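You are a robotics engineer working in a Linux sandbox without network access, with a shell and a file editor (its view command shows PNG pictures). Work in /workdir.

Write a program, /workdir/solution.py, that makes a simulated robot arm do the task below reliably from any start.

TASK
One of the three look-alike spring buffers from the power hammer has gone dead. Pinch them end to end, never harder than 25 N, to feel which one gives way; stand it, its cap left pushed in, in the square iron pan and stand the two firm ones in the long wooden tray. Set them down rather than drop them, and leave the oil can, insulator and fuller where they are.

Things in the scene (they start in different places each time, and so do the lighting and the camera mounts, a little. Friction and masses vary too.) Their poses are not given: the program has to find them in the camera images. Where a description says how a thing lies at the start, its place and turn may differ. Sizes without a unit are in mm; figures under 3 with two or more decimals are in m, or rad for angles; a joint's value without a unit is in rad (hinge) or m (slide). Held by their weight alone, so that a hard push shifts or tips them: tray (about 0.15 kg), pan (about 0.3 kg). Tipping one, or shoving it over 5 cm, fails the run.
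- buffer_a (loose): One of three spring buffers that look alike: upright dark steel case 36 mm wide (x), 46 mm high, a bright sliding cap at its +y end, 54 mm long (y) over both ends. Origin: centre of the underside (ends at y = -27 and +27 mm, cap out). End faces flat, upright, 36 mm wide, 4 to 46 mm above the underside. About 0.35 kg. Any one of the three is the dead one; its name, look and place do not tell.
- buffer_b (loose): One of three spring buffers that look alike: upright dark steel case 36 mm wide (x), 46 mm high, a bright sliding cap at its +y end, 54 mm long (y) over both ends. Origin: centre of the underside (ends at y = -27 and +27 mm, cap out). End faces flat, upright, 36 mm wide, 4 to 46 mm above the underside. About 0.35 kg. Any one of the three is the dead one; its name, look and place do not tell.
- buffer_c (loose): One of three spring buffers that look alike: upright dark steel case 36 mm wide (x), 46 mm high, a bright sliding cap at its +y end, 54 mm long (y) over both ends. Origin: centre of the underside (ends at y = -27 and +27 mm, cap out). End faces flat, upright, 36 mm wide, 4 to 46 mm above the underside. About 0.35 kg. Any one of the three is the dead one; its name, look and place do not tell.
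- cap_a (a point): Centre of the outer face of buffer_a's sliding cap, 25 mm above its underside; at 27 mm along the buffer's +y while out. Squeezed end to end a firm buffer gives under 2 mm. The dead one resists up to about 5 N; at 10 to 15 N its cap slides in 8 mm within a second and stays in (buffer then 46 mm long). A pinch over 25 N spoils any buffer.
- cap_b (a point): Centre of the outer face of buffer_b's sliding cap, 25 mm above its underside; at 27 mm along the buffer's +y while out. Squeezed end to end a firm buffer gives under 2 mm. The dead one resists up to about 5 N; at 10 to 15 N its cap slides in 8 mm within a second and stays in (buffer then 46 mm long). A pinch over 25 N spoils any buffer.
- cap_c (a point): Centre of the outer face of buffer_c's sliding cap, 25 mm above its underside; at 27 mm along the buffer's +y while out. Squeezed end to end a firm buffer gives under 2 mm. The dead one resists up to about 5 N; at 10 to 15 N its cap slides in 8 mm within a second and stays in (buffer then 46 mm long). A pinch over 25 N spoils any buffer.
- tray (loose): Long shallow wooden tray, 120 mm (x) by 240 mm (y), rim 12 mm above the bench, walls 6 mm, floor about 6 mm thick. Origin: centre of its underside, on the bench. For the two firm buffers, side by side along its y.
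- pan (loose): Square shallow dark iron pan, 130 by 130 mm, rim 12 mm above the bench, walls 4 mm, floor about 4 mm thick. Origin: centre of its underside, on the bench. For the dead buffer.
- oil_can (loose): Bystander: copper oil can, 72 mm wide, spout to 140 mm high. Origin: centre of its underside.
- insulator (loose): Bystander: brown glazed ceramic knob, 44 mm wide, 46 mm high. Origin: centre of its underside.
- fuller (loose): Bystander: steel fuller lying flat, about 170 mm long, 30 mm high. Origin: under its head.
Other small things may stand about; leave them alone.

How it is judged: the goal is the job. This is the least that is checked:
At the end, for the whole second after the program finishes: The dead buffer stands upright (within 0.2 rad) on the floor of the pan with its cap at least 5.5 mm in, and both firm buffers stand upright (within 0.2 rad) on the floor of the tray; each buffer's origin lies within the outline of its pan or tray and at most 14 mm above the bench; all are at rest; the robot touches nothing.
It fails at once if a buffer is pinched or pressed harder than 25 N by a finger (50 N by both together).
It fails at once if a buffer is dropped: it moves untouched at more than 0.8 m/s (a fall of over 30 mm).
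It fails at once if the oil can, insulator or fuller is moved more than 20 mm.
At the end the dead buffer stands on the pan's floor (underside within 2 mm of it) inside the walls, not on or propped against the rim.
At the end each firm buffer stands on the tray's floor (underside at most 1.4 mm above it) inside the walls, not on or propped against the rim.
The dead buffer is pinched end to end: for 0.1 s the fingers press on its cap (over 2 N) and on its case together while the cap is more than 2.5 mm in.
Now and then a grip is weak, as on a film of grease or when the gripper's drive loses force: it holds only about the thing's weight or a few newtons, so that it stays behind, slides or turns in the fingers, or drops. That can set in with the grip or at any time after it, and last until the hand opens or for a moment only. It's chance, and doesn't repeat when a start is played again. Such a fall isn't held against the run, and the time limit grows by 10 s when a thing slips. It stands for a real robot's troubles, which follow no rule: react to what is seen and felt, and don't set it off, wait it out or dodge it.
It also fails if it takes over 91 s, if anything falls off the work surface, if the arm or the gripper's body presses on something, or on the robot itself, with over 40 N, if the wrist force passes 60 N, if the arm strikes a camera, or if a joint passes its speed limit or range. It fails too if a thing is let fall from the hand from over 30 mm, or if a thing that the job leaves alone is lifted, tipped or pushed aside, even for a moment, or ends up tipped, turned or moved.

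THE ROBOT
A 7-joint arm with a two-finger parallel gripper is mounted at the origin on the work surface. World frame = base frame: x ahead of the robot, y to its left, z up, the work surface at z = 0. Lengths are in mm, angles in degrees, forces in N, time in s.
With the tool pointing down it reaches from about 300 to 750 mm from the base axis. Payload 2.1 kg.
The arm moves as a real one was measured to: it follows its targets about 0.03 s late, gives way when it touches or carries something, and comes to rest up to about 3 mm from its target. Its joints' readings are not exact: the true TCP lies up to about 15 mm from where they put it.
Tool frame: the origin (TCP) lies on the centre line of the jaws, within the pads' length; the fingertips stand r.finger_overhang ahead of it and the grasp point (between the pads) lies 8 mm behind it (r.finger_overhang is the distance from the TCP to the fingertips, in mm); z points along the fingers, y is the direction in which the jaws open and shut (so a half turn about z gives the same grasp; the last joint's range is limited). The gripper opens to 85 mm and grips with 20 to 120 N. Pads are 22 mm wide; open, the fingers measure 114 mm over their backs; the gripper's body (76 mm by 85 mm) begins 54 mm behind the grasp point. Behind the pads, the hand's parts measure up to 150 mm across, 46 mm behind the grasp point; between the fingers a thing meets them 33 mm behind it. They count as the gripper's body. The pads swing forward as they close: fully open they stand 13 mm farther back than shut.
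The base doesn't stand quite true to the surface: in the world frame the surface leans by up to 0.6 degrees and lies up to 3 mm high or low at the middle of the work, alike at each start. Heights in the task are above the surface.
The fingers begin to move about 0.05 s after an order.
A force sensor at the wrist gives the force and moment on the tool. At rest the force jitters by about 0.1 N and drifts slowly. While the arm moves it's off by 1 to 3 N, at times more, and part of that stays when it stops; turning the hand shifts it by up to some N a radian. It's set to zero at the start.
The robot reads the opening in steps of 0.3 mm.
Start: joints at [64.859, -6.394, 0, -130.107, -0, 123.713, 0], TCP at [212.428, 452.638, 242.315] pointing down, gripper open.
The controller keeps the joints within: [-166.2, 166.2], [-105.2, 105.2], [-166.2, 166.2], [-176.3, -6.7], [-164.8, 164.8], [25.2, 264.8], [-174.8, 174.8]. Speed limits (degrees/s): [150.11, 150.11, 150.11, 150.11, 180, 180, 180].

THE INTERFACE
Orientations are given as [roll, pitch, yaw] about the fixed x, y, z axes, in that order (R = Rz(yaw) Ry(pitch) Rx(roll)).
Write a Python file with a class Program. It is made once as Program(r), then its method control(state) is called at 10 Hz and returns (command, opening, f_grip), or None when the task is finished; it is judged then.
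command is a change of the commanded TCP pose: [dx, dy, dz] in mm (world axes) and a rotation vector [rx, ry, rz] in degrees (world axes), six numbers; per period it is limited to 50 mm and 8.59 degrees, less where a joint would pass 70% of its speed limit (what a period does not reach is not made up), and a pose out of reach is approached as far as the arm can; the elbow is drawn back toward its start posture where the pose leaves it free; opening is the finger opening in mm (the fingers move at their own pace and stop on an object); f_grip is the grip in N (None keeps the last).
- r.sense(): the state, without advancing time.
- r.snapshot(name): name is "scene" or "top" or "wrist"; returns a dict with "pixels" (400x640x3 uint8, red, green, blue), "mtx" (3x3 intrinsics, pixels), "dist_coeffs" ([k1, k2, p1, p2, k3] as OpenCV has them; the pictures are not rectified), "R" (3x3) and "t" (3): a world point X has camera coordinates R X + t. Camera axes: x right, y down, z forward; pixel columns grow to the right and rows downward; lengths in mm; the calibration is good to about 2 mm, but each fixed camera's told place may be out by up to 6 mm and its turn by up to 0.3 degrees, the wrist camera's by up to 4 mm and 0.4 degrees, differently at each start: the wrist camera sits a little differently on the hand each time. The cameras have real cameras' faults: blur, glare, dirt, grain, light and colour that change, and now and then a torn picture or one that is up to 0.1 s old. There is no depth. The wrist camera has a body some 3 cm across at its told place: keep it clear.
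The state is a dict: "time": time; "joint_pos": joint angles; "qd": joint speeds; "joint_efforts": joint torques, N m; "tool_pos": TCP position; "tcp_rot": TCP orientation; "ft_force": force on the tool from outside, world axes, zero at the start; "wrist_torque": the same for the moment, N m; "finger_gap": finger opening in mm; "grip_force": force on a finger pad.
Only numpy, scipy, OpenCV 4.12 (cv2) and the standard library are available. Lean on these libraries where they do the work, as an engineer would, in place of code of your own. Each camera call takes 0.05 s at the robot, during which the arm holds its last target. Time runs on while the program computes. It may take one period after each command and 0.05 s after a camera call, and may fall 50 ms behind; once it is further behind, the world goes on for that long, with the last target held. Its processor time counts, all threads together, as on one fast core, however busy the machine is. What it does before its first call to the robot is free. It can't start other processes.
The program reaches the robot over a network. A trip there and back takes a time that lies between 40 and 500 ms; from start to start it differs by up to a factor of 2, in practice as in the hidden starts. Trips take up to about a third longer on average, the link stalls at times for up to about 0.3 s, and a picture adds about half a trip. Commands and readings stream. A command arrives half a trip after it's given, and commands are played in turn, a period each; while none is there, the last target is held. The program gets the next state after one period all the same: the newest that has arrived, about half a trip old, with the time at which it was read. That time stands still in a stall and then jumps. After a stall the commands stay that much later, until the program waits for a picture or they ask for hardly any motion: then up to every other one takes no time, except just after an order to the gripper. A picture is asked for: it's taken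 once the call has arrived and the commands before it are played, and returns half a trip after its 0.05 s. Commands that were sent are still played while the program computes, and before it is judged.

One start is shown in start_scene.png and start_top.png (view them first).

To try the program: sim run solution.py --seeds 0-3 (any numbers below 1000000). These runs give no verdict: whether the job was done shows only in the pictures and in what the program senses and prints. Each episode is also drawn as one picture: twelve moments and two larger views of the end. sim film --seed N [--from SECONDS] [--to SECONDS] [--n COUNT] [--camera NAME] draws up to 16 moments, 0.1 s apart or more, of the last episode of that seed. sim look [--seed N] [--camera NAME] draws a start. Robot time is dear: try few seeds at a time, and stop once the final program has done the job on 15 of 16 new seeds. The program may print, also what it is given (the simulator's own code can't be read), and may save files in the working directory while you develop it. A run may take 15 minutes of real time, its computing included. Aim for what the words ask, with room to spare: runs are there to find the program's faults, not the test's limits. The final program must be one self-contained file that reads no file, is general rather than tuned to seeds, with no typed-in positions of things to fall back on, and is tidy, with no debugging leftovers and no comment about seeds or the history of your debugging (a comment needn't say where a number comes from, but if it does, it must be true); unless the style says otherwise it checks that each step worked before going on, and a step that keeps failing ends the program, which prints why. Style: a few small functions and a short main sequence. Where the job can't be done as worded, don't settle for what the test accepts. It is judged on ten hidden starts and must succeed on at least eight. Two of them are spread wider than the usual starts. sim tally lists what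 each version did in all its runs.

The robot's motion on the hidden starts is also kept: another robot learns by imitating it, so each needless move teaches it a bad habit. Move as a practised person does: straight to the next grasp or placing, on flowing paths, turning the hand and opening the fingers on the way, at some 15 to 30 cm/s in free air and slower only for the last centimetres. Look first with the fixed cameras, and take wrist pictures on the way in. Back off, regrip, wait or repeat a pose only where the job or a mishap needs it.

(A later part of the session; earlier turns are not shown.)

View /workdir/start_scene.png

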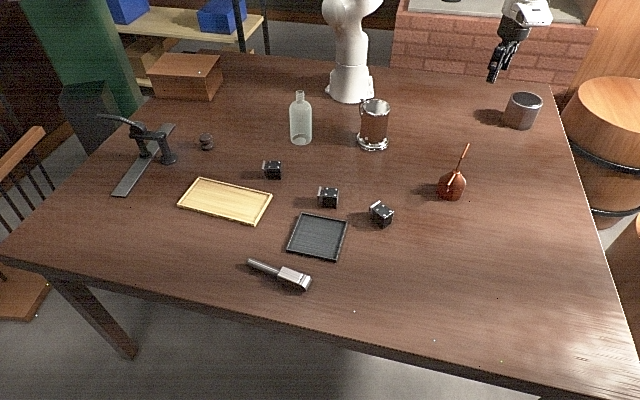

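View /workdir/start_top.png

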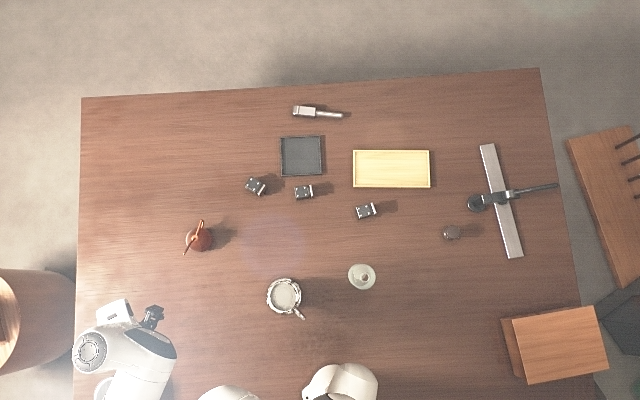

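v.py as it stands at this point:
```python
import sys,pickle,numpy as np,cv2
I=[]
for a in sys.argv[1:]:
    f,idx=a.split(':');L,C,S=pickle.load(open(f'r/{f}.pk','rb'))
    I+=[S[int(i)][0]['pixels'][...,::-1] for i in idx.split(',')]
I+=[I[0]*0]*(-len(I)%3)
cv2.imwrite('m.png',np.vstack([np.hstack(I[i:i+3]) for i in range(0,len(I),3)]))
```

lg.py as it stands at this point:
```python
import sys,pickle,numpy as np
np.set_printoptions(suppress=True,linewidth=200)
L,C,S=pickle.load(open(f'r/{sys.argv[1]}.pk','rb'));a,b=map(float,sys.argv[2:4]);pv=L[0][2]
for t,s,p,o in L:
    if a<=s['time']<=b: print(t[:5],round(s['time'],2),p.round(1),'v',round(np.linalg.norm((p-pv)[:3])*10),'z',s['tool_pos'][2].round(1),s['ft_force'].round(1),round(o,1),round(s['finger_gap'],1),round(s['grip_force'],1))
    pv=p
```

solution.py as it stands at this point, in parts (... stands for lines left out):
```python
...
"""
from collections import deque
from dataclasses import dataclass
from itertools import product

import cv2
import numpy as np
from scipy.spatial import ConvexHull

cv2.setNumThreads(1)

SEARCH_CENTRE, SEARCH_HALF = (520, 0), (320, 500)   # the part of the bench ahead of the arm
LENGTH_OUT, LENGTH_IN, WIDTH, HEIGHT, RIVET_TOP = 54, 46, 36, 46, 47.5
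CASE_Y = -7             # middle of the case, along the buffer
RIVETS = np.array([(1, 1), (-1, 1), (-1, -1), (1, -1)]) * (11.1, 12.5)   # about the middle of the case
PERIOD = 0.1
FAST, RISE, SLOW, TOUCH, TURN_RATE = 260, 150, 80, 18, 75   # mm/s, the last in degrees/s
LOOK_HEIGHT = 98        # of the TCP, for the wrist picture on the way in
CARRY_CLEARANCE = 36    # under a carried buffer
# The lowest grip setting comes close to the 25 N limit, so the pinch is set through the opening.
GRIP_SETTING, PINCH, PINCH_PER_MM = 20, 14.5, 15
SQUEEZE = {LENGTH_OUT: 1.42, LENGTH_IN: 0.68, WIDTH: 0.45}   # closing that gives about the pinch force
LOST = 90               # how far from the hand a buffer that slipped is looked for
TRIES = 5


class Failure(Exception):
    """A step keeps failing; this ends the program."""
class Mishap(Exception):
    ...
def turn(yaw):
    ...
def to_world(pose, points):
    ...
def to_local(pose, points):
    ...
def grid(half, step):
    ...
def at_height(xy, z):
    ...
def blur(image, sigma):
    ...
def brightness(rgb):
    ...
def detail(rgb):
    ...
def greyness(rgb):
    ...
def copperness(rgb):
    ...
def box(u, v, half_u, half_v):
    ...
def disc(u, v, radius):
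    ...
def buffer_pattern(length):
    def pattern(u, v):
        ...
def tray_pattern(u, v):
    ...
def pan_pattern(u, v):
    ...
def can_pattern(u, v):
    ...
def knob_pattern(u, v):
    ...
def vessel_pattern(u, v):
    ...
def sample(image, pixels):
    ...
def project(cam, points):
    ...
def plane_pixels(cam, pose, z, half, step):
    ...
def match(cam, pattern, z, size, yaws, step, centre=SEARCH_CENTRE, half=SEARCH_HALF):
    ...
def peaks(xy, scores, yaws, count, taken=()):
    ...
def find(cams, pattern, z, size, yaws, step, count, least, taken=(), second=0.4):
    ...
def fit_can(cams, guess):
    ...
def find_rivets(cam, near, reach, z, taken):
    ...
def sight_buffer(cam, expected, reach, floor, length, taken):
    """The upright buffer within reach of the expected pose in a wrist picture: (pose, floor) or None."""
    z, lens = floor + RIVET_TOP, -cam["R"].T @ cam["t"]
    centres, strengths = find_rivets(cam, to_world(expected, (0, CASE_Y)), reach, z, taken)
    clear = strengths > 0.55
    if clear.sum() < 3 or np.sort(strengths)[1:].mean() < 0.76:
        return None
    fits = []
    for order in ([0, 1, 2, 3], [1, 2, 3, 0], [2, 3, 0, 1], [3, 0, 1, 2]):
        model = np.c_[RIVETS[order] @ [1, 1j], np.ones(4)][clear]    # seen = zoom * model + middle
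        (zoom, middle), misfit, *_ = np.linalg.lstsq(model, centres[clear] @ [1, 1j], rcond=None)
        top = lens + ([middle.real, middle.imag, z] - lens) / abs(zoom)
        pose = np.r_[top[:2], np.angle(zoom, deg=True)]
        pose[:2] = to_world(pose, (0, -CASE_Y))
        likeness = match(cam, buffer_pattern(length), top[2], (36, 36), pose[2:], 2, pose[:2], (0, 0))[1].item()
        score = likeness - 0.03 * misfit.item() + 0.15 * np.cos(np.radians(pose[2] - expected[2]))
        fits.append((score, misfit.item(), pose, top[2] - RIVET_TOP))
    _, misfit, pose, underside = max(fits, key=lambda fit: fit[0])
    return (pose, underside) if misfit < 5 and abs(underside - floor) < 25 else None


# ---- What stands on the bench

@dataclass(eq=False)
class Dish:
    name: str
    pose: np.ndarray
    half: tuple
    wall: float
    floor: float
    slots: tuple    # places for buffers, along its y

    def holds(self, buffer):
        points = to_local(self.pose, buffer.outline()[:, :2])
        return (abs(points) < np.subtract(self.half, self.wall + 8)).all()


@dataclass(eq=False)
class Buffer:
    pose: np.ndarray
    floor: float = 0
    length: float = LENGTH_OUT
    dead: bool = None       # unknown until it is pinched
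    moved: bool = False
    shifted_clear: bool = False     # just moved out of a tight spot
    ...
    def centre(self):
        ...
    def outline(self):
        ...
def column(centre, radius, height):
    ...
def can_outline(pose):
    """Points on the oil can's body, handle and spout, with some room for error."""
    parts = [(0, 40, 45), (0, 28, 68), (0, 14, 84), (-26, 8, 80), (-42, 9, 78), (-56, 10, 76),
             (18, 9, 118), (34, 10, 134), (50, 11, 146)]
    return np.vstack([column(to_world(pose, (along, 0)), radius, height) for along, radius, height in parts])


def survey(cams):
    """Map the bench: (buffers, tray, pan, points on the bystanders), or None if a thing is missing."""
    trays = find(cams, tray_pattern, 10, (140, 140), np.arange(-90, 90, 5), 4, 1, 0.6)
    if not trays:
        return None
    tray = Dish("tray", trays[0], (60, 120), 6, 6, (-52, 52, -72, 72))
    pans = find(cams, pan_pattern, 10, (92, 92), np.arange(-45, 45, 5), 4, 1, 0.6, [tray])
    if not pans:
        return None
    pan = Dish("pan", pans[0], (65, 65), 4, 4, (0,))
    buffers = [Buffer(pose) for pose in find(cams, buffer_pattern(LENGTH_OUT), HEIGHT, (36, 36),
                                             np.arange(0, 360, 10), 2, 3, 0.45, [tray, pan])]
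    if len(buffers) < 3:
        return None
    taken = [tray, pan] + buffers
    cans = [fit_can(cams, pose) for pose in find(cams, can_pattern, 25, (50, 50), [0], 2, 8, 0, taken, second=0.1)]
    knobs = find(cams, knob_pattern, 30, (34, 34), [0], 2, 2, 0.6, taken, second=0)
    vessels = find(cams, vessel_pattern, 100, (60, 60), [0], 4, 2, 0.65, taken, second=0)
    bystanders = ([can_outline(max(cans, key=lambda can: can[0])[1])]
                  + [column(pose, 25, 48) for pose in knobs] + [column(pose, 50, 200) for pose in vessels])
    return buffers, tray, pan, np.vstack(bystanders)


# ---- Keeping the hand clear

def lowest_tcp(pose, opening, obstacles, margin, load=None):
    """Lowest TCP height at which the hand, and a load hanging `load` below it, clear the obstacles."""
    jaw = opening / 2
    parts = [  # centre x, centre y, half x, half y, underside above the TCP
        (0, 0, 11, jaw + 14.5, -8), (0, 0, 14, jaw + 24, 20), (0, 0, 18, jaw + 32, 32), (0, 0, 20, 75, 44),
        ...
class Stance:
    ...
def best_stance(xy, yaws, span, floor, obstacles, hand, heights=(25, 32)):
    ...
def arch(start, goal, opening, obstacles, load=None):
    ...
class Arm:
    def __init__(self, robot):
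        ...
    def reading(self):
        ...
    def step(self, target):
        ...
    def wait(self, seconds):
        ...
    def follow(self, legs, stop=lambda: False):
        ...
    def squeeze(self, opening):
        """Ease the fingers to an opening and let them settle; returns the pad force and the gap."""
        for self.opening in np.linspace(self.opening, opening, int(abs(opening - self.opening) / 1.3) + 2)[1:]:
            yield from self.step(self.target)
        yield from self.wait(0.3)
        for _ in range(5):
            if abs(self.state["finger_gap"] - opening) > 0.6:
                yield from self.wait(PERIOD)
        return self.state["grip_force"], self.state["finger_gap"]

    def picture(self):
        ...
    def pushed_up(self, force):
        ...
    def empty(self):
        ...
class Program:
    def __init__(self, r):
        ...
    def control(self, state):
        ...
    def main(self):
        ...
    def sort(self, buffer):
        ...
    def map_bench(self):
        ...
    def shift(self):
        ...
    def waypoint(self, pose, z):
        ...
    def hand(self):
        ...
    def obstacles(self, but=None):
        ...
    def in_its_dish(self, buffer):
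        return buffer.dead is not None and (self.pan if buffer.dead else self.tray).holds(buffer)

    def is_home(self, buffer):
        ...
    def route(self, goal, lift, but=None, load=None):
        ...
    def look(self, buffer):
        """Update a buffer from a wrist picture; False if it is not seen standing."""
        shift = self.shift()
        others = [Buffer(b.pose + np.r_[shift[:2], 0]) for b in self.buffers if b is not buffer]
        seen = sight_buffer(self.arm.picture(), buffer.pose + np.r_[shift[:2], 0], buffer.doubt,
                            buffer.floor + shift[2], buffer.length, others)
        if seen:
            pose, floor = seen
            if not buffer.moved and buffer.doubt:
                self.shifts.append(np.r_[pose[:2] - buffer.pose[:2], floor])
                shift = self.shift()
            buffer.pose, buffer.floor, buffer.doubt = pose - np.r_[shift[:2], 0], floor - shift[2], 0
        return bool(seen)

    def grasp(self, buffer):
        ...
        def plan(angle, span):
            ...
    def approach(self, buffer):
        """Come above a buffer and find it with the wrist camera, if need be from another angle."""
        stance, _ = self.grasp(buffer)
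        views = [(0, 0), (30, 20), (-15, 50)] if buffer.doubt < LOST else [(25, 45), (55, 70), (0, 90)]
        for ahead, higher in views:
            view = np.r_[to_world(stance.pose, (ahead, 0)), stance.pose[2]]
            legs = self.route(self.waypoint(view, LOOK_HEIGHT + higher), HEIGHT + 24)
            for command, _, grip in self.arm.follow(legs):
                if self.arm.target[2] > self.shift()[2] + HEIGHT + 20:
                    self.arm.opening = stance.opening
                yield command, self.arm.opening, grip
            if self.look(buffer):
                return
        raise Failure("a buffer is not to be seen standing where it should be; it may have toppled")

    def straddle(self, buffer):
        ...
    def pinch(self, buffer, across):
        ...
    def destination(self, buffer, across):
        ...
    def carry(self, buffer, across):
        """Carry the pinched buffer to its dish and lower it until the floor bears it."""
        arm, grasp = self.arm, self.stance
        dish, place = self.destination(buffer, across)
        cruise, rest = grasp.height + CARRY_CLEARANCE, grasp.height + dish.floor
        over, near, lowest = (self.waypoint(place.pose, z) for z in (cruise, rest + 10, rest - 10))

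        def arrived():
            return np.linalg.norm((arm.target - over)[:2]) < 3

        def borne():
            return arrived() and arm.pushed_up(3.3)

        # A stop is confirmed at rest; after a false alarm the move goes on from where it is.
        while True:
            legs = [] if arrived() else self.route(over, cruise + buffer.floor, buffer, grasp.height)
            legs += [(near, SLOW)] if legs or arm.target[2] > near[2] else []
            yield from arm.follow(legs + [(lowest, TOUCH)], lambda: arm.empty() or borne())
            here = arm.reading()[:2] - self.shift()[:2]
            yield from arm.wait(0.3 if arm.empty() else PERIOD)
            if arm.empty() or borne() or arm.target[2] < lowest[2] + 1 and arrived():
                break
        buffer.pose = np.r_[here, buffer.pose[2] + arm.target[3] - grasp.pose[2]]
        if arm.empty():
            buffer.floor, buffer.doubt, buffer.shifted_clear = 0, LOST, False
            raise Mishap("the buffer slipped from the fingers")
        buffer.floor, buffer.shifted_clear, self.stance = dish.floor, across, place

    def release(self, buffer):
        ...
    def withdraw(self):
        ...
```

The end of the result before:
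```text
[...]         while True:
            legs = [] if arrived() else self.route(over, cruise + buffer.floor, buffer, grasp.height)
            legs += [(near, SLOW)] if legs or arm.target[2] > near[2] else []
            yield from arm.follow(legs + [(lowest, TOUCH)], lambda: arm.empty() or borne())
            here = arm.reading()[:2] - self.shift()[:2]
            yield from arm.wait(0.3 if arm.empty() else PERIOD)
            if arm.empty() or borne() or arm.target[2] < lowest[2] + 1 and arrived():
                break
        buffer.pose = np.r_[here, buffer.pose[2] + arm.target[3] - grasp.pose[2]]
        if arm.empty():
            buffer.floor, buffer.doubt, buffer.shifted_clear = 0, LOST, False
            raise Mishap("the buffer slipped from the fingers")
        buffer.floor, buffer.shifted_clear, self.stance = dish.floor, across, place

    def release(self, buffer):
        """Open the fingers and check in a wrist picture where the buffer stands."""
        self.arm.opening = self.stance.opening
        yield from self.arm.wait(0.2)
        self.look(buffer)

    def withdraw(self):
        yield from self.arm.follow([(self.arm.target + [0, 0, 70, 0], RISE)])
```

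```bash
cd /workdir; python3 - <<'E'
s=open('solution.py').read()
def rep(a,b):
    global s
    assert a in s,a
    s=s.replace(a,b)
def sub(a,b,new):
    global s
    i=s.index(a);j=s.index(b,i);s=s[:i]+new+s[j:]
sub("    taken = [tray, pan] + buffers","# ---- Keeping",'''    return buffers, tray, pan, find_bystanders(cams, [tray, pan] + buffers)


''')
rep("def survey(",'''def find_bystanders(cams, taken):
    """Points on the oil can, on low round things like the insulator, and on tall pale vessels."""
    guesses = find(cams, can_pattern, 25, (50, 50), [0], 2, 8, 0, taken, second=0.1)
    scores, poses = zip(*(fit_can(cams, guess) for guess in guesses))
    can = poses[np.argmax(scores - 3 * np.arange(len(scores)))]     # the first guesses are the likelier
    knobs = find(cams, knob_pattern, 30, (34, 34), [0], 2, 2, 0.6, taken, second=0)
    vessels = find(cams, vessel_pattern, 100, (60, 60), [0], 4, 2, 0.65, taken, second=0)
    return np.vstack([can_outline(can)] + [column(pose, 25, 48) for pose in knobs]
                     + [column(pose, 50, 200) for pose in vessels])


def survey(''')
rep('''        for self.opening in np.linspace(self.opening, opening, int(abs(opening - self.opening) / 1.3) + 2)[1:]:
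''','''        for value in np.linspace(self.opening, opening, int(abs(opening - self.opening) / 1.3) + 2)[1:]:
            self.opening = value
''')
sub("            view = np.r_[to_world(stance","            for command",'''            view = self.waypoint(np.r_[to_world(stance.pose, (ahead, 0)), stance.pose[2]], LOOK_HEIGHT + higher)
            legs = self.route(view + [0, 0, 10, 0], HEIGHT + 24)
            legs.append((legs[-1][0] - [0, 0, 10, 0], SLOW))
''')
rep("LOOK_HEIGHT = 98 ","LOOK_HEIGHT = 94 ")
rep("or arm.target[2] < lowest[2] + 1 and arrived():","or (arrived() and arm.target[2] < lowest[2] + 1):")
rep("from scipy.spatial import ConvexHull","from scipy.spatial import ConvexHull")
open('solution.py','w').write(s)
E
awk 'length>120' solution.py; cat solution.py dbg.py > dev.py; cat dev.py inj.py > devi.py; rm r/*; sim run dev.py --seeds 2,116 ; sim run devi.py --seeds 10,11
```

```text
seed 2: ran (31.23 s, 1.01 s of it while the program computed)
  peaks (forces smoothed over 0.04 s; joint_speed as a share of its limit): {'wrist_N': 6.64, 'joint_speed': 0.41}
  printed:
      sight 0 [0.93 0.96 0.95 0.96] ([516.7, -43.6, 156.3], [5.0, 0.0, -4.0], 9.2)
      pinch t=5.5-6.3 gap 52.9 F 12.8 [-0.1  0.7 25.1] [-0.8 -0.2  1.6]
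      carry t=6.3-8.3 gap 52.9 F 13.5 [-1.   0.7 33.4] [-1.5 -0.2  2.7]
      sight 1 [0.94 0.91 0.88 0.94] ([612.0, -185.7, -174.8], [1.0, 1.0, 0.0], 16.4)
      sight 2 [0.93 0.94 0.96 0.9 ] ([497.5, -238.1, 154.1], [3.0, -5.0, 4.0], 9.1)
      pinch t=11.4-12.2 gap 52.9 F 13.1 [ 0.1  0.9 25.7] [-1.1  0.1  3. ]
      carry t=12.2-14.1 gap 52.9 F 13.9 [-0.5  1.1 34. ] [-1.   0.6  3.7]
      sight 3 [0.87 0.74 0.92 0.91] ([622.1, -291.4, -175.5], [-0.0, 1.0, -1.0], 18.3)
      sight 4 [0.92 0.93 0.93 0.93] ([479.2, 287.7, -63.8], [-1.0, 6.0, -4.0], 7.5)
      tight Stance(pose=array([473.39504043, 287.69684718,  26.16590319]), height=25, opening=56, cost=np.float64(1013.9313953335051))
      pinch t=19.0-19.7 gap 35.8 F 14.0 [ 0.1 -0.3 24.1] [-1.1 -1.   2.2]
      carry t=19.7-22.4 gap 35.8 F 14.7 [-0.9  0.2 30.7] [-2.4 -0.9  5.7]
      sight 5 [0.93 0.91 0.97 0.97] ([667.4, 96.9, -105.1], [-1.0, 1.0, -0.0], 15.9)
      sight 6 [0.95 0.93 0.92 0.92] ([666.5, 100.5, -104.5], [-1.0, 4.0, 1.0], 12.9)
      pinch t=26.1-28.6 gap 45.9 F 12.6 [ 0.8  0.7 31. ] [-0.1  0.5  3.6]
      sight 7 [0.74 0.88 0.7  0.47] ([669.7, 100.6, -104.2], [3.0, 0.0, 0.0], 14.1)
    Done: the dead buffer stands in the pan and the firm ones in the tray.
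    maxgrip 19.4 shifts [[5.0, 0.0, 9.0], [8.0, -4.0, 9.0], [5.0, 4.0, 8.0]] file /workdir/r/133745.pk
seed 116: ran (24.51 s, 1.0 s of it while the program computed)
  peaks (forces smoothed over 0.04 s; joint_speed as a share of its limit): {'wrist_N': 7.07, 'joint_speed': 0.45}
  printed:
      sight 0 [0.8  0.88 0.92 0.86] ([450.4, 107.6, -148.5], [8.0, -8.0, 1.0], 7.0)
      pinch t=4.9-6.6 gap 45.6 F 16.0 [ 0.8  1.4 26.7] [-0.8  0.4  5.7]
      carry t=6.6-8.5 gap 45.6 F 14.6 [-0.4  0.3 32.7] [-2.3 -1.4  6.8]
      sight 1 [0.92 0.83 0.63 0.91] ([578.5, 46.4, 174.9], [-1.0, -6.0, -0.0], 14.0)
      sight 2 [0.95 0.96 0.94 0.93] ([471.7, -215.4, 167.2], [-1.0, -3.0, -3.0], 8.8)
      pinch t=12.2-13.0 gap 52.9 F 14.0 [ 0.2  1.2 26.5] [-1.5 -0.   3.4]
      carry t=13.0-15.1 gap 52.9 F 14.5 [-0.9  0.9 35.7] [-2.1 -0.6  4.2]
      sight 3 [0.93 0.91 0.86 0.84] ([680.9, -207.4, 170.5], [1.0, -2.0, 0.0], 16.2)
      sight 4 [0.96 0.95 0.95 0.95] ([473.7, -62.5, 86.1], [-0.0, 5.0, -4.0], 8.2)
      pinch t=18.8-19.6 gap 52.9 F 16.4 [ 0.9  0.6 26.4] [-2.4 -0.5  4.1]
      carry t=19.6-21.9 gap 52.9 F 16.8 [-0.6  1.6 36.9] [-3.6  1.1  3.8]
      sight 5 [0.94 0.95 0.95 0.93] ([659.4, -305.4, 79.4], [-2.0, -0.0, -1.0], 18.1)
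    Done: the dead buffer stands in the pan and the firm ones in the tray.
    maxgrip 17.2 shifts [[8.0, -8.0, 7.0], [8.0, -11.0, 9.0], [8.0, -4.0, 8.0]] file /workdir/r/335794.pk
seed 2 drawn, picture: /workdir/pics/film_41_2.png
seed 116 drawn, picture: /workdir/pics/film_41_116.png
2 run
seed 10: ran (25.15 s, 0.97 s of it while the program computed)
  peaks (forces smoothed over 0.04 s; joint_speed as a share of its limit): {'wrist_N': 5.92, 'joint_speed': 0.39}
  printed:
      sight 0 [0.95 0.96 0.96 0.94] ([371.9, 256.0, 165.1], [10.0, -2.0, -5.0], 5.7)
      pinch t=4.4-6.1 gap 45.6 F 15.9 [ 1.  2. 27.] [0.4 1.8 5.6]
      INJECT 6.7 [438. 248.  67.  -6.]
    Mishap: the buffer slipped from the fingers
      sight 1 [0.95 0.96 0.95 0.95] ([484.5, 238.0, -179.4], [23.0, -8.0, 2.0], 1.0)
      sight 2 [0.97 0.96 0.95 0.9 ] ([525.6, 63.6, 136.1], [-0.0, -2.0, -4.0], 7.8)
      pinch t=11.7-12.5 gap 52.9 F 14.9 [ 0.4  1.  26.7] [0.6 0.5 2.9]
      carry t=12.5-14.7 gap 52.9 F 15.6 [-1.   0.9 34.7] [-1.3  1.   5.3]
      sight 3 [0.92 0.91 0.94 0.88] ([613.6, -136.2, 174.8], [0.0, -2.0, -0.0], 14.6)
      sight 4 [0.97 0.95 0.98 0.96] ([431.8, -123.5, 176.2], [4.0, -4.0, -4.0], 5.7)
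      pinch t=18.1-18.9 gap 52.9 F 13.3 [ 0.1  0.7 25.2] [0.5 0.7 1. ]
      INJECT 19.9 [ 565. -213.   90.   -5.]
    Mishap: the buffer slipped from the fingers
      sight 5 [0.65 0.48 0.8  0.51] None
      sight 6 [0.68 0.66 0.55 0.59] None
      sight 7 [0.68 0.61 0.5  0.59] None
    Stopped: a buffer is not to be seen standing where it should be; it may have toppled
    maxgrip 15.9 shifts [[10.0, -2.0, 6.0], [10.0, -4.0, 8.0], [14.0, -7.0, 6.0]] file /workdir/r/172589.pk
seed 11: ran (25.53 s, 0.61 s of it while the program computed)
  peaks (forces smoothed over 0.04 s; joint_speed as a share of its limit): {'wrist_N': 5.81, 'joint_speed': 0.39}
  printed:
      sight 0 [0.95 0.97 0.93 0.96] ([490.2, 64.1, 165.2], [18.0, 2.0, -5.0], 8.0)
      pinch t=5.0-6.7 gap 45.6 F 14.4 [ 0.9  1.7 26.7] [-0.6  2.   5.2]
      INJECT 7.5 [598. 101.  68.  -3.]
    Mishap: the buffer slipped from the fingers
      sight 1 [0.98 0.95 0.94 0.97] ([615.4, 105.3, -179.7], [26.0, 5.0, 1.0], 13.3)
      sight 2 [0.98 0.96 0.97 0.95] ([529.5, -126.4, 171.2], [1.0, -4.0, 1.0], 7.8)
      pinch t=12.5-13.3 gap 52.9 F 13.5 [ 0.1  0.7 25.7] [-1.2  1.   3.3]
      carry t=13.3-15.3 gap 52.9 F 14.3 [-0.9  0.7 34.2] [-2.1  1.1  4.4]
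      sight 3 [0.93 0.88 0.88 0.87] ([693.9, -94.2, 175.1], [-1.0, 1.0, 0.0], 16.8)
      sight 4 [0.95 0.96 0.97 0.97] ([521.1, -286.7, -166.7], [-2.0, -3.0, 3.0], 8.2)
      pinch t=19.0-19.8 gap 52.9 F 16.2 [ 0.6  0.6 26.3] [-0.4  0.2  2. ]
      INJECT 21.1 [ 686. -201.   54.   -5.]
    Mishap: the buffer slipped from the fingers
      sight 5 [0.95 0.95 0.94 0.93] ([687.6, -199.6, 174.8], [2.0, -0.0, -0.0], 15.5)
    Done: the dead buffer stands in the pan and the firm ones in the tray.
    maxgrip 16.3 shifts [[18.0, 2.0, 8.0], [20.0, -2.0, 8.0], [17.0, -3.0, 8.0]] file /workdir/r/468728.pk
seed 10 drawn, picture: /workdir/pics/film_43_10.png
seed 11 drawn, picture: /workdir/pics/film_43_11.png
2 run
```

```bash
cd /workdir; python3 v.py 172589:1,5,6; python3 lg.py 133745 26 28.8
```

View /workdir/m.png

```text
strad 26.02 [666.5 100.5  37.9  75.5] v 6 z 40.1 [ 0.  -0.1 -0.3] 74 73.9 0.0
pinch 26.12 [666.5 100.5  37.9  75.5] v 0 z 37.7 [ 0.  -0.5 -0.4] 56 73.9 0.0
pinch 26.22 [666.5 100.5  37.9  75.5] v 0 z 37.9 [ 0.  -0.2  0.1] 56 73.9 0.0
pinch 26.32 [666.5 100.5  37.9  75.5] v 0 z 38.0 [-0.1 -0.3 -0.1] 54.9 63.6 0.0
pinch 26.42 [666.5 100.5  37.9  75.5] v 0 z 37.8 [ 0.2 -0.2  0.1] 53.7 56.0 0.1
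pinch 26.52 [666.5 100.5  37.9  75.5] v 0 z 37.9 [-0.1 -0.3 -0. ] 52.6 54.9 0.1
pinch 26.62 [666.5 100.5  37.9  75.5] v 0 z 38.1 [-0.7 -0.6  2.4] 52.6 53.8 5.3
pinch 26.72 [666.5 100.5  37.9  75.5] v 0 z 38.3 [-1.  -0.7  1.5] 52.6 52.6 5.1
pinch 26.82 [666.5 100.5  37.9  75.5] v 0 z 38.3 [-1.  -0.4  2.3] 52.6 52.6 5.3
pinch 26.92 [666.5 100.5  37.9  75.5] v 0 z 38.3 [-0.9 -0.3  2.3] 51.4 52.6 5.3
pinch 27.02 [666.5 100.5  37.9  75.5] v 0 z 38.3 [-1.  -0.3  2.1] 50.2 52.6 5.3
pinch 27.12 [666.5 100.5  37.9  75.5] v 0 z 38.5 [-1.3 -0.2  2.9] 49.0 51.5 5.3
pinch 27.22 [666.5 100.5  37.9  75.5] v 0 z 38.8 [-0.8 -0.2  1.7] 47.7 50.4 5.2
pinch 27.32 [666.5 100.5  37.9  75.5] v 0 z 39.0 [-1.1 -0.1  2.6] 46.5 49.0 5.2
pinch 27.42 [666.5 100.5  37.9  75.5] v 0 z 39.2 [-1.3 -0.2  2.2] 45.3 47.9 5.3
pinch 27.52 [666.5 100.5  37.9  75.5] v 0 z 39.4 [-0.8 -0.1  1.9] 45.3 46.8 5.4
pinch 27.62 [666.5 100.5  37.9  75.5] v 0 z 39.7 [-0.6 -0.2  2.8] 45.3 45.6 18.7
pinch 27.72 [666.5 100.5  37.9  75.5] v 0 z 39.7 [-0.7  0.4  3.9] 45.3 45.6 19.0
pinch 27.82 [666.5 100.5  37.9  75.5] v 0 z 39.7 [-1.   0.4  4.8] 45.6 45.6 19.4
pinch 27.92 [666.5 100.5  37.9  75.5] v 0 z 39.7 [-1.2  0.4  4.7] 45.6 45.6 19.4
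pinch 28.02 [666.5 100.5  37.9  75.5] v 0 z 39.6 [-0.8  0.5  4.4] 45.6 45.6 18.1
pinch 28.12 [666.5 100.5  37.9  75.5] v 0 z 39.6 [-1.   0.4  4.5] 45.6 45.6 18.1
pinch 28.22 [666.5 100.5  37.9  75.5] v 0 z 39.6 [-1.   0.4  4.6] 45.9 45.6 18.1
pinch 28.32 [666.5 100.5  37.9  75.5] v 0 z 39.6 [-1.   0.5  4.6] 45.9 45.6 18.1
pinch 28.42 [666.5 100.5  37.9  75.5] v 0 z 39.6 [0.1 0.6 3. ] 45.9 45.9 12.5
pinch 28.52 [666.5 100.5  37.9  75.5] v 0 z 39.6 [0.1 0.4 3.1] 45.9 45.9 12.5
relea 28.62 [666.5 100.5  37.9  75.5] v 0 z 39.6 [-0.1  0.5  3.6] 74 45.9 12.6
relea 28.72 [666.5 100.5  37.9  75.5] v 0 z 39.6 [-0.3  0.4  3.8] 74 45.9 12.7
```

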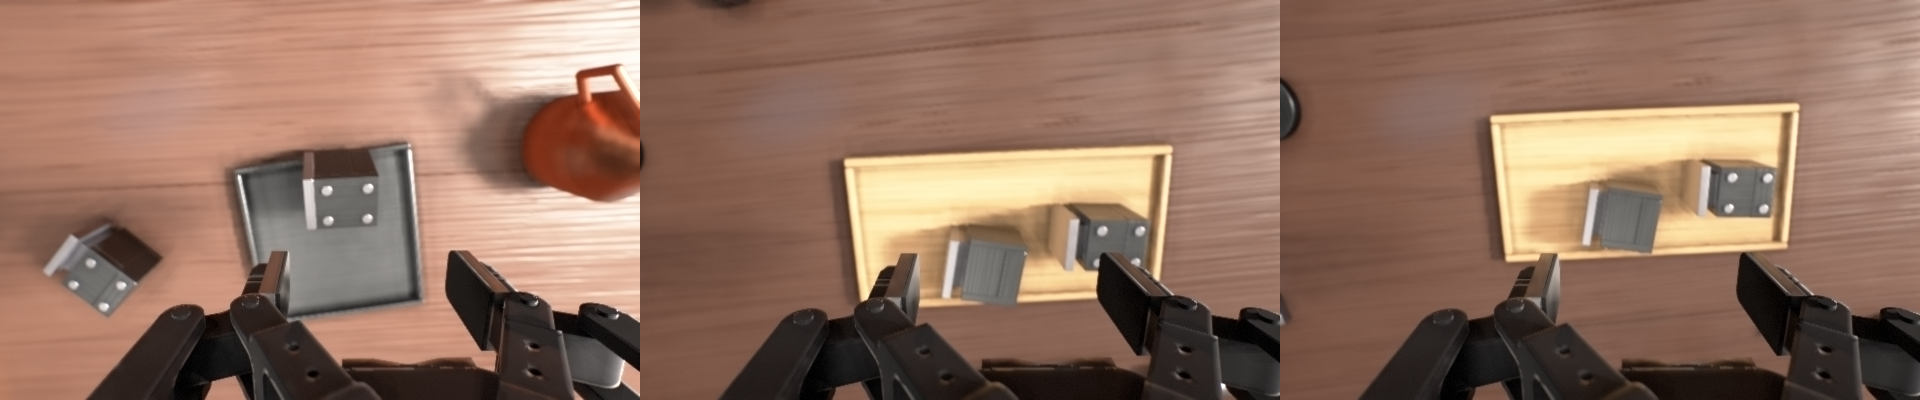

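```bash
cd /workdir; python3 - <<'E'
s=open('solution.py').read()
def rep(a,b):
    global s
    assert a in s,a
    s=s.replace(a,b)
rep("LENGTH_IN: 0.68","LENGTH_IN: 0.63")
rep('''    shifted_clear: bool''','''    fallen: bool = False    # it may lean on a rim, so it has to be set down again wherever it is
    shifted_clear: bool''')
rep("return buffer.dead is not None and (self.pan if buffer.dead else self.tray).holds(buffer)","return buffer.dead is not None and not buffer.fallen and (self.pan if buffer.dead else self.tray).holds(buffer)")
rep('''floor - shift[2], 0
''','''floor - shift[2], 0
            if buffer.fallen:   # a lean makes it look lower than it is
                buffer.floor = max(buffer.floor, 4)
''')
rep('''        if arm.empty():
            buffer.floor, buffer.doubt''','''        buffer.fallen = arm.empty()
        if buffer.fallen:
            buffer.floor, buffer.doubt''')
open('solution.py','w').write(s)
E
awk 'length>120' solution.py; cat solution.py dbg.py > dev.py; sed 's/s.plan=\[7.*/s.plan=[7,99,99,99,99,99,99,99,99]/' inj.py | cat dev.py - > devi.py; sim run devi.py --seeds 10; sim run dev.py --seeds 200-207 | grep -v "sight.*(\["
```

```text
seed 10: ran (29.76 s, 1.03 s of it while the program computed)
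  peaks (forces smoothed over 0.04 s; joint_speed as a share of its limit): {'wrist_N': 7.33, 'joint_speed': 0.39}
  printed:
      sight 0 [0.95 0.96 0.96 0.94] ([371.9, 256.0, 165.1], [10.0, -2.0, -5.0], 5.8)
      pinch t=4.5-6.2 gap 45.6 F 15.1 [ 1.  2. 27.] [0.5 1.9 5.5]
      INJECT 6.8 [438. 248.  67.  -6.]
    Mishap: the buffer slipped from the fingers
      sight 1 [0.93 0.96 0.96 0.97] None
      sight 2 [0.97 0.97 0.97 0.97] ([483.2, 237.0, -179.1], [21.0, -9.0, 3.0], 5.1)
      pinch t=11.8-12.6 gap 45.6 F 13.2 [ 0.2  0.7 29.7] [0.7 0.6 0.8]
      carry t=12.6-14.3 gap 45.6 F 14.7 [-0.8  0.1 29.8] [-1.4 -0.1  6.7]
      sight 3 [0.84 0.83 0.94 0.94] ([501.0, 231.4, -174.8], [-12.0, -7.0, 0.0], 11.0)
      sight 4 [0.95 0.97 0.96 0.87] ([525.7, 63.2, 136.0], [-0.0, -3.0, -4.0], 7.3)
      pinch t=17.7-18.5 gap 52.9 F 15.6 [ 0.3  0.9 26.6] [0.2 0.6 3.3]
      carry t=18.5-20.7 gap 52.9 F 16.4 [-1.   0.9 34.7] [-1.2  0.9  5.3]
      sight 5 [0.93 0.87 0.96 0.88] ([613.1, -136.4, 174.2], [-0.0, -2.0, -1.0], 14.7)
      sight 6 [0.97 0.94 0.96 0.97] ([431.9, -123.5, 176.3], [4.0, -4.0, -4.0], 5.4)
      pinch t=24.1-24.9 gap 52.9 F 13.3 [ 0.1  0.7 25.1] [0.8 1.  1.3]
      carry t=24.9-27.1 gap 52.9 F 14.6 [-1.   0.7 34.4] [-1.2  0.6  4.3]
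      sight 7 [0.94 0.88 0.84 0.91] ([605.1, -241.6, 175.1], [-1.0, -2.0, 0.0], 14.8)
    Done: the dead buffer stands in the pan and the firm ones in the tray.
    maxgrip 16.4 shifts [[10.0, -2.0, 6.0], [10.0, -5.0, 7.0], [14.0, -7.0, 5.0]] file /workdir/r/172589.pk
seed 10 drawn, picture: /workdir/pics/film_44_10.png
1 run
seed 200: ran (27.82 s, 1.69 s of it while the program computed)
  peaks (forces smoothed over 0.04 s; joint_speed as a share of its limit): {'wrist_N': 8.31, 'joint_speed': 0.52}
  printed:
      pinch t=6.0-6.8 gap 52.9 F 15.4 [ 0.6  0.2 25.2] [-0.6 -0.9  0.8]
      carry t=6.8-9.4 gap 52.9 F 16.8 [-0.2  0.5 33.3] [-2.2 -0.   6.3]
      pinch t=13.0-13.8 gap 52.9 F 17.3 [ 0.4  0.4 25.3] [-0.8 -0.1  1.4]
      carry t=13.8-16.3 gap 52.9 F 18.1 [-0.3  0.9 34.4] [-1.9  0.6  4.1]
      pinch t=20.1-21.8 gap 45.6 F 13.6 [ 0.9 -0.7 26.8] [-1.2 -0.9  5.5]
      carry t=21.8-25.0 gap 45.6 F 15.3 [-0.1 -0.2 32.4] [-1.9 -1.1  6.7]
    Done: the dead buffer stands in the pan and the firm ones in the tray.
    maxgrip 18.1 shifts [[12.0, 9.0, 8.0], [10.0, 7.0, 7.0], [11.0, 6.0, 7.0]] file /workdir/r/83479.pk
seed 201: ran (28.42 s, 0.98 s of it while the program computed)
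  peaks (forces smoothed over 0.04 s; joint_speed as a share of its limit): {'wrist_N': 13.16, 'joint_speed': 0.48}
  printed:
      pinch t=4.6-7.1 gap 45.9 F 12.2 [ 0.8  1.  26.7] [-0.2  0.7  2.8]
      carry t=7.1-10.3 gap 45.9 F 13.1 [ 0.2  0.6 34.4] [-1.6  1.3  7.6]
      sight 1 [0.43 0.6  0.76 0.71] None
      pinch t=14.7-15.5 gap 52.9 F 14.5 [ 0.3  0.  27. ] [-2.  -0.5  3.8]
      carry t=15.5-17.6 gap 52.9 F 14.4 [-0.4 -0.1 32.9] [-1.4  0.1  2.4]
      pinch t=21.9-22.7 gap 52.9 F 13.2 [-0.1  0.6 26.8] [-0.5 -0.1  3.6]
      carry t=22.7-25.8 gap 52.9 F 13.3 [-0.9 -0.3 33.6] [-0.4 -0.1  1.6]
    Done: the dead buffer stands in the pan and the firm ones in the tray.
    maxgrip 18.9 shifts [[7.0, 1.0, 5.0], [7.0, -4.0, 7.0], [7.0, -7.0, 8.0]] file /workdir/r/578475.pk
seed 202: ran (25.45 s, 0.99 s of it while the program computed)
  peaks (forces smoothed over 0.04 s; joint_speed as a share of its limit): {'wrist_N': 6.68, 'joint_speed': 0.46}
  printed:
      pinch t=4.5-5.3 gap 52.9 F 13.4 [ 0.3  0.1 25.5] [-0.2 -0.3  2.7]
      carry t=5.3-8.5 gap 52.9 F 13.4 [-0.7  0.8 35.9] [-1.4  0.7  5.3]
      pinch t=11.7-12.5 gap 52.9 F 13.6 [-0.   0.4 28.1] [-0.2 -0.1  2.5]
      carry t=12.5-14.3 gap 52.9 F 13.9 [-0.6  1.  36.3] [-1.2  0.8  5.1]
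      pinch t=18.6-20.4 gap 45.6 F 14.7 [ 1.5 -0.7 25.4] [ 0.4 -1.4  6. ]
      carry t=20.4-22.8 gap 45.6 F 15.1 [-0.6 -0.1 33.2] [-1.4 -0.1  5.7]
    Done: the dead buffer stands in the pan and the firm ones in the tray.
    maxgrip 15.3 shifts [[5.0, 4.0, 5.0], [4.0, -4.0, 10.0], [8.0, 1.0, 5.0]] file /workdir/r/634590.pk
seed 203: ran (26.68 s, 1.43 s of it while the program computed)
  peaks (forces smoothed over 0.04 s; joint_speed as a share of its limit): {'wrist_N': 7.74, 'joint_speed': 0.47}
  printed:
      pinch t=5.6-6.4 gap 52.9 F 17.6 [ 0.6  0.3 25.2] [-0.1 -0.8  1.2]
      carry t=6.4-8.2 gap 52.9 F 18.5 [-0.3  0.1 33.3] [-1.8 -0.9  3.4]
      pinch t=11.9-13.6 gap 45.6 F 15.6 [ 1.2 -0.4 26.4] [-0.4 -1.7  5.2]
      carry t=13.6-15.7 gap 45.6 F 16.6 [-0.4  0.6 33.3] [-1.5 -0.2  3.8]
      pinch t=20.2-21.0 gap 52.9 F 14.2 [-0.4  0.6 25.9] [-1.3  1.4  3.8]
      carry t=21.0-24.0 gap 52.9 F 13.1 [-0.7  0.  36.4] [-1.5  1.   1.1]
    Done: the dead buffer stands in the pan and the firm ones in the tray.
    maxgrip 18.5 shifts [[7.0, -7.0, 5.0], [7.0, -9.0, 3.0], [9.0, -13.0, 4.0]] file /workdir/r/572375.pk
seed 204: ran (24.94 s, 1.07 s of it while the program computed)
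  peaks (forces smoothed over 0.04 s; joint_speed as a share of its limit): {'wrist_N': 6.0, 'joint_speed': 0.42}
  printed:
      pinch t=5.3-7.0 gap 45.6 F 14.0 [ 0.4  1.7 26.4] [-0.4  1.1  3.7]
      carry t=7.0-8.9 gap 45.6 F 14.0 [-0.9 -0.  31.7] [-1.1 -0.5  3.2]
      pinch t=13.2-14.0 gap 52.9 F 15.1 [ 0.5  1.1 24.8] [-0.1  0.6  3. ]
      carry t=14.0-16.0 gap 52.9 F 15.4 [-1.1  0.9 33.7] [-1.5 -0.3  3.4]
      pinch t=19.5-20.3 gap 52.9 F 17.5 [ 0.5  0.8 25.6] [-0.5  0.3  3.9]
      carry t=20.3-22.3 gap 52.9 F 18.1 [-0.9  1.1 34.2] [-1.6  1.   4.9]
    Done: the dead buffer stands in the pan and the firm ones in the tray.
    maxgrip 18.3 shifts [[1.0, 4.0, 10.0], [0.0, 1.0, 8.0], [-1.0, 3.0, 8.0]] file /workdir/r/354763.pk
seed 205: ran (24.02 s, 1.11 s of it while the program computed)
  peaks (forces smoothed over 0.04 s; joint_speed as a share of its limit): {'wrist_N': 6.47, 'joint_speed': 0.41}
  printed:
      pinch t=4.4-5.2 gap 52.9 F 12.5 [ 0.4  0.2 25.8] [-0.6 -0.9  3.7]
      carry t=5.2-7.5 gap 52.9 F 13.4 [-0.7 -0.1 35.6] [-2.5 -1.5  5.8]
      pinch t=11.1-11.9 gap 52.9 F 12.2 [ 0.3  0.2 26.6] [-0.7 -1.1  3.2]
      carry t=11.9-14.0 gap 52.9 F 12.1 [-0.8  0.1 36.1] [-2.2 -1.   4.5]
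      pinch t=17.7-19.4 gap 45.6 F 13.4 [ 0.9 -1.  27.3] [-0.4 -2.3  5.2]
      carry t=19.4-21.4 gap 45.6 F 13.6 [-0.8  0.9 33.8] [-1.7 -0.3  3.6]
    Done: the dead buffer stands in the pan and the firm ones in the tray.
    maxgrip 13.7 shifts [[2.0, -1.0, 10.0], [2.0, -3.0, 11.0], [1.0, -5.0, 11.0]] file /workdir/r/532306.pk
seed 206: ran (25.27 s, 1.04 s of it while the program computed)
  peaks (forces smoothed over 0.04 s; joint_speed as a share of its limit): {'wrist_N': 5.82, 'joint_speed': 0.43}
  printed:
      pinch t=5.3-7.0 gap 45.6 F 13.6 [ 0.6  1.6 26.1] [0.8 1.6 3.2]
      carry t=7.0-9.1 gap 45.6 F 14.9 [-1.1  0.7 32.1] [-1.2  0.7  4.5]
      pinch t=12.8-13.6 gap 52.9 F 16.9 [ 0.1  0.7 25. ] [-0.3  0.4  3.1]
      carry t=13.6-15.7 gap 52.9 F 17.9 [-1.   1.3 32.9] [-1.5  0.8  5.5]
      pinch t=19.7-20.5 gap 52.9 F 15.8 [ 0.2  0.6 25.3] [-0.6  0.9  3.1]
      carry t=20.5-22.6 gap 52.9 F 16.5 [-0.9  0.8 34.3] [-1.4  1.   4.5]
    Done: the dead buffer stands in the pan and the firm ones in the tray.
    maxgrip 17.9 shifts [[8.0, 3.0, 10.0], [11.0, 2.0, 8.0], [9.0, -5.0, 8.0]] file /workdir/r/156365.pk
seed 207: ran (25.45 s, 1.1 s of it while the program computed)
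  peaks (forces smoothed over 0.04 s; joint_speed as a share of its limit): {'wrist_N': 6.47, 'joint_speed': 0.44}
  printed:
      pinch t=4.9-5.7 gap 52.9 F 13.2 [ 0.2  0.2 25.6] [-1.3 -1.1  2.8]
      carry t=5.7-7.7 gap 52.9 F 13.9 [-1.1  0.  34.8] [-2.5 -1.1  2.5]
      pinch t=11.4-13.1 gap 45.6 F 13.8 [ 0.9 -0.9 27.8] [-1.2 -2.2  5.1]
      carry t=13.1-15.0 gap 45.6 F 13.5 [-0.8  0.3 35.5] [-2.  -0.5  1.5]
      pinch t=18.5-19.3 gap 52.9 F 15.3 [ 0.1  0.2 27.2] [-0.7 -0.3  1.2]
      carry t=19.3-22.8 gap 52.9 F 16.3 [-1.  -0.3 34.5] [-2.7 -1.5  5.3]
    Done: the dead buffer stands in the pan and the firm ones in the tray.
    maxgrip 16.3 shifts [[9.0, -2.0, 7.0], [8.0, -3.0, 9.0], [7.0, -7.0, 10.0]] file /workdir/r/473736.pk
seed 200 drawn, picture: /workdir/pics/film_52_200.png
seed 201 drawn, picture: /workdir/pics/film_52_201.png
seed 202 drawn, picture: /workdir/pics/film_52_202.png
seed 203 drawn, picture: /workdir/pics/film_52_203.png
seed 204 drawn, picture: /workdir/pics/film_52_204.png
seed 205 drawn, picture: /workdir/pics/film_52_205.png
seed 206 drawn, picture: /workdir/pics/film_52_206.png
seed 207 drawn, picture: /workdir/pics/film_52_207.png
8 run
```

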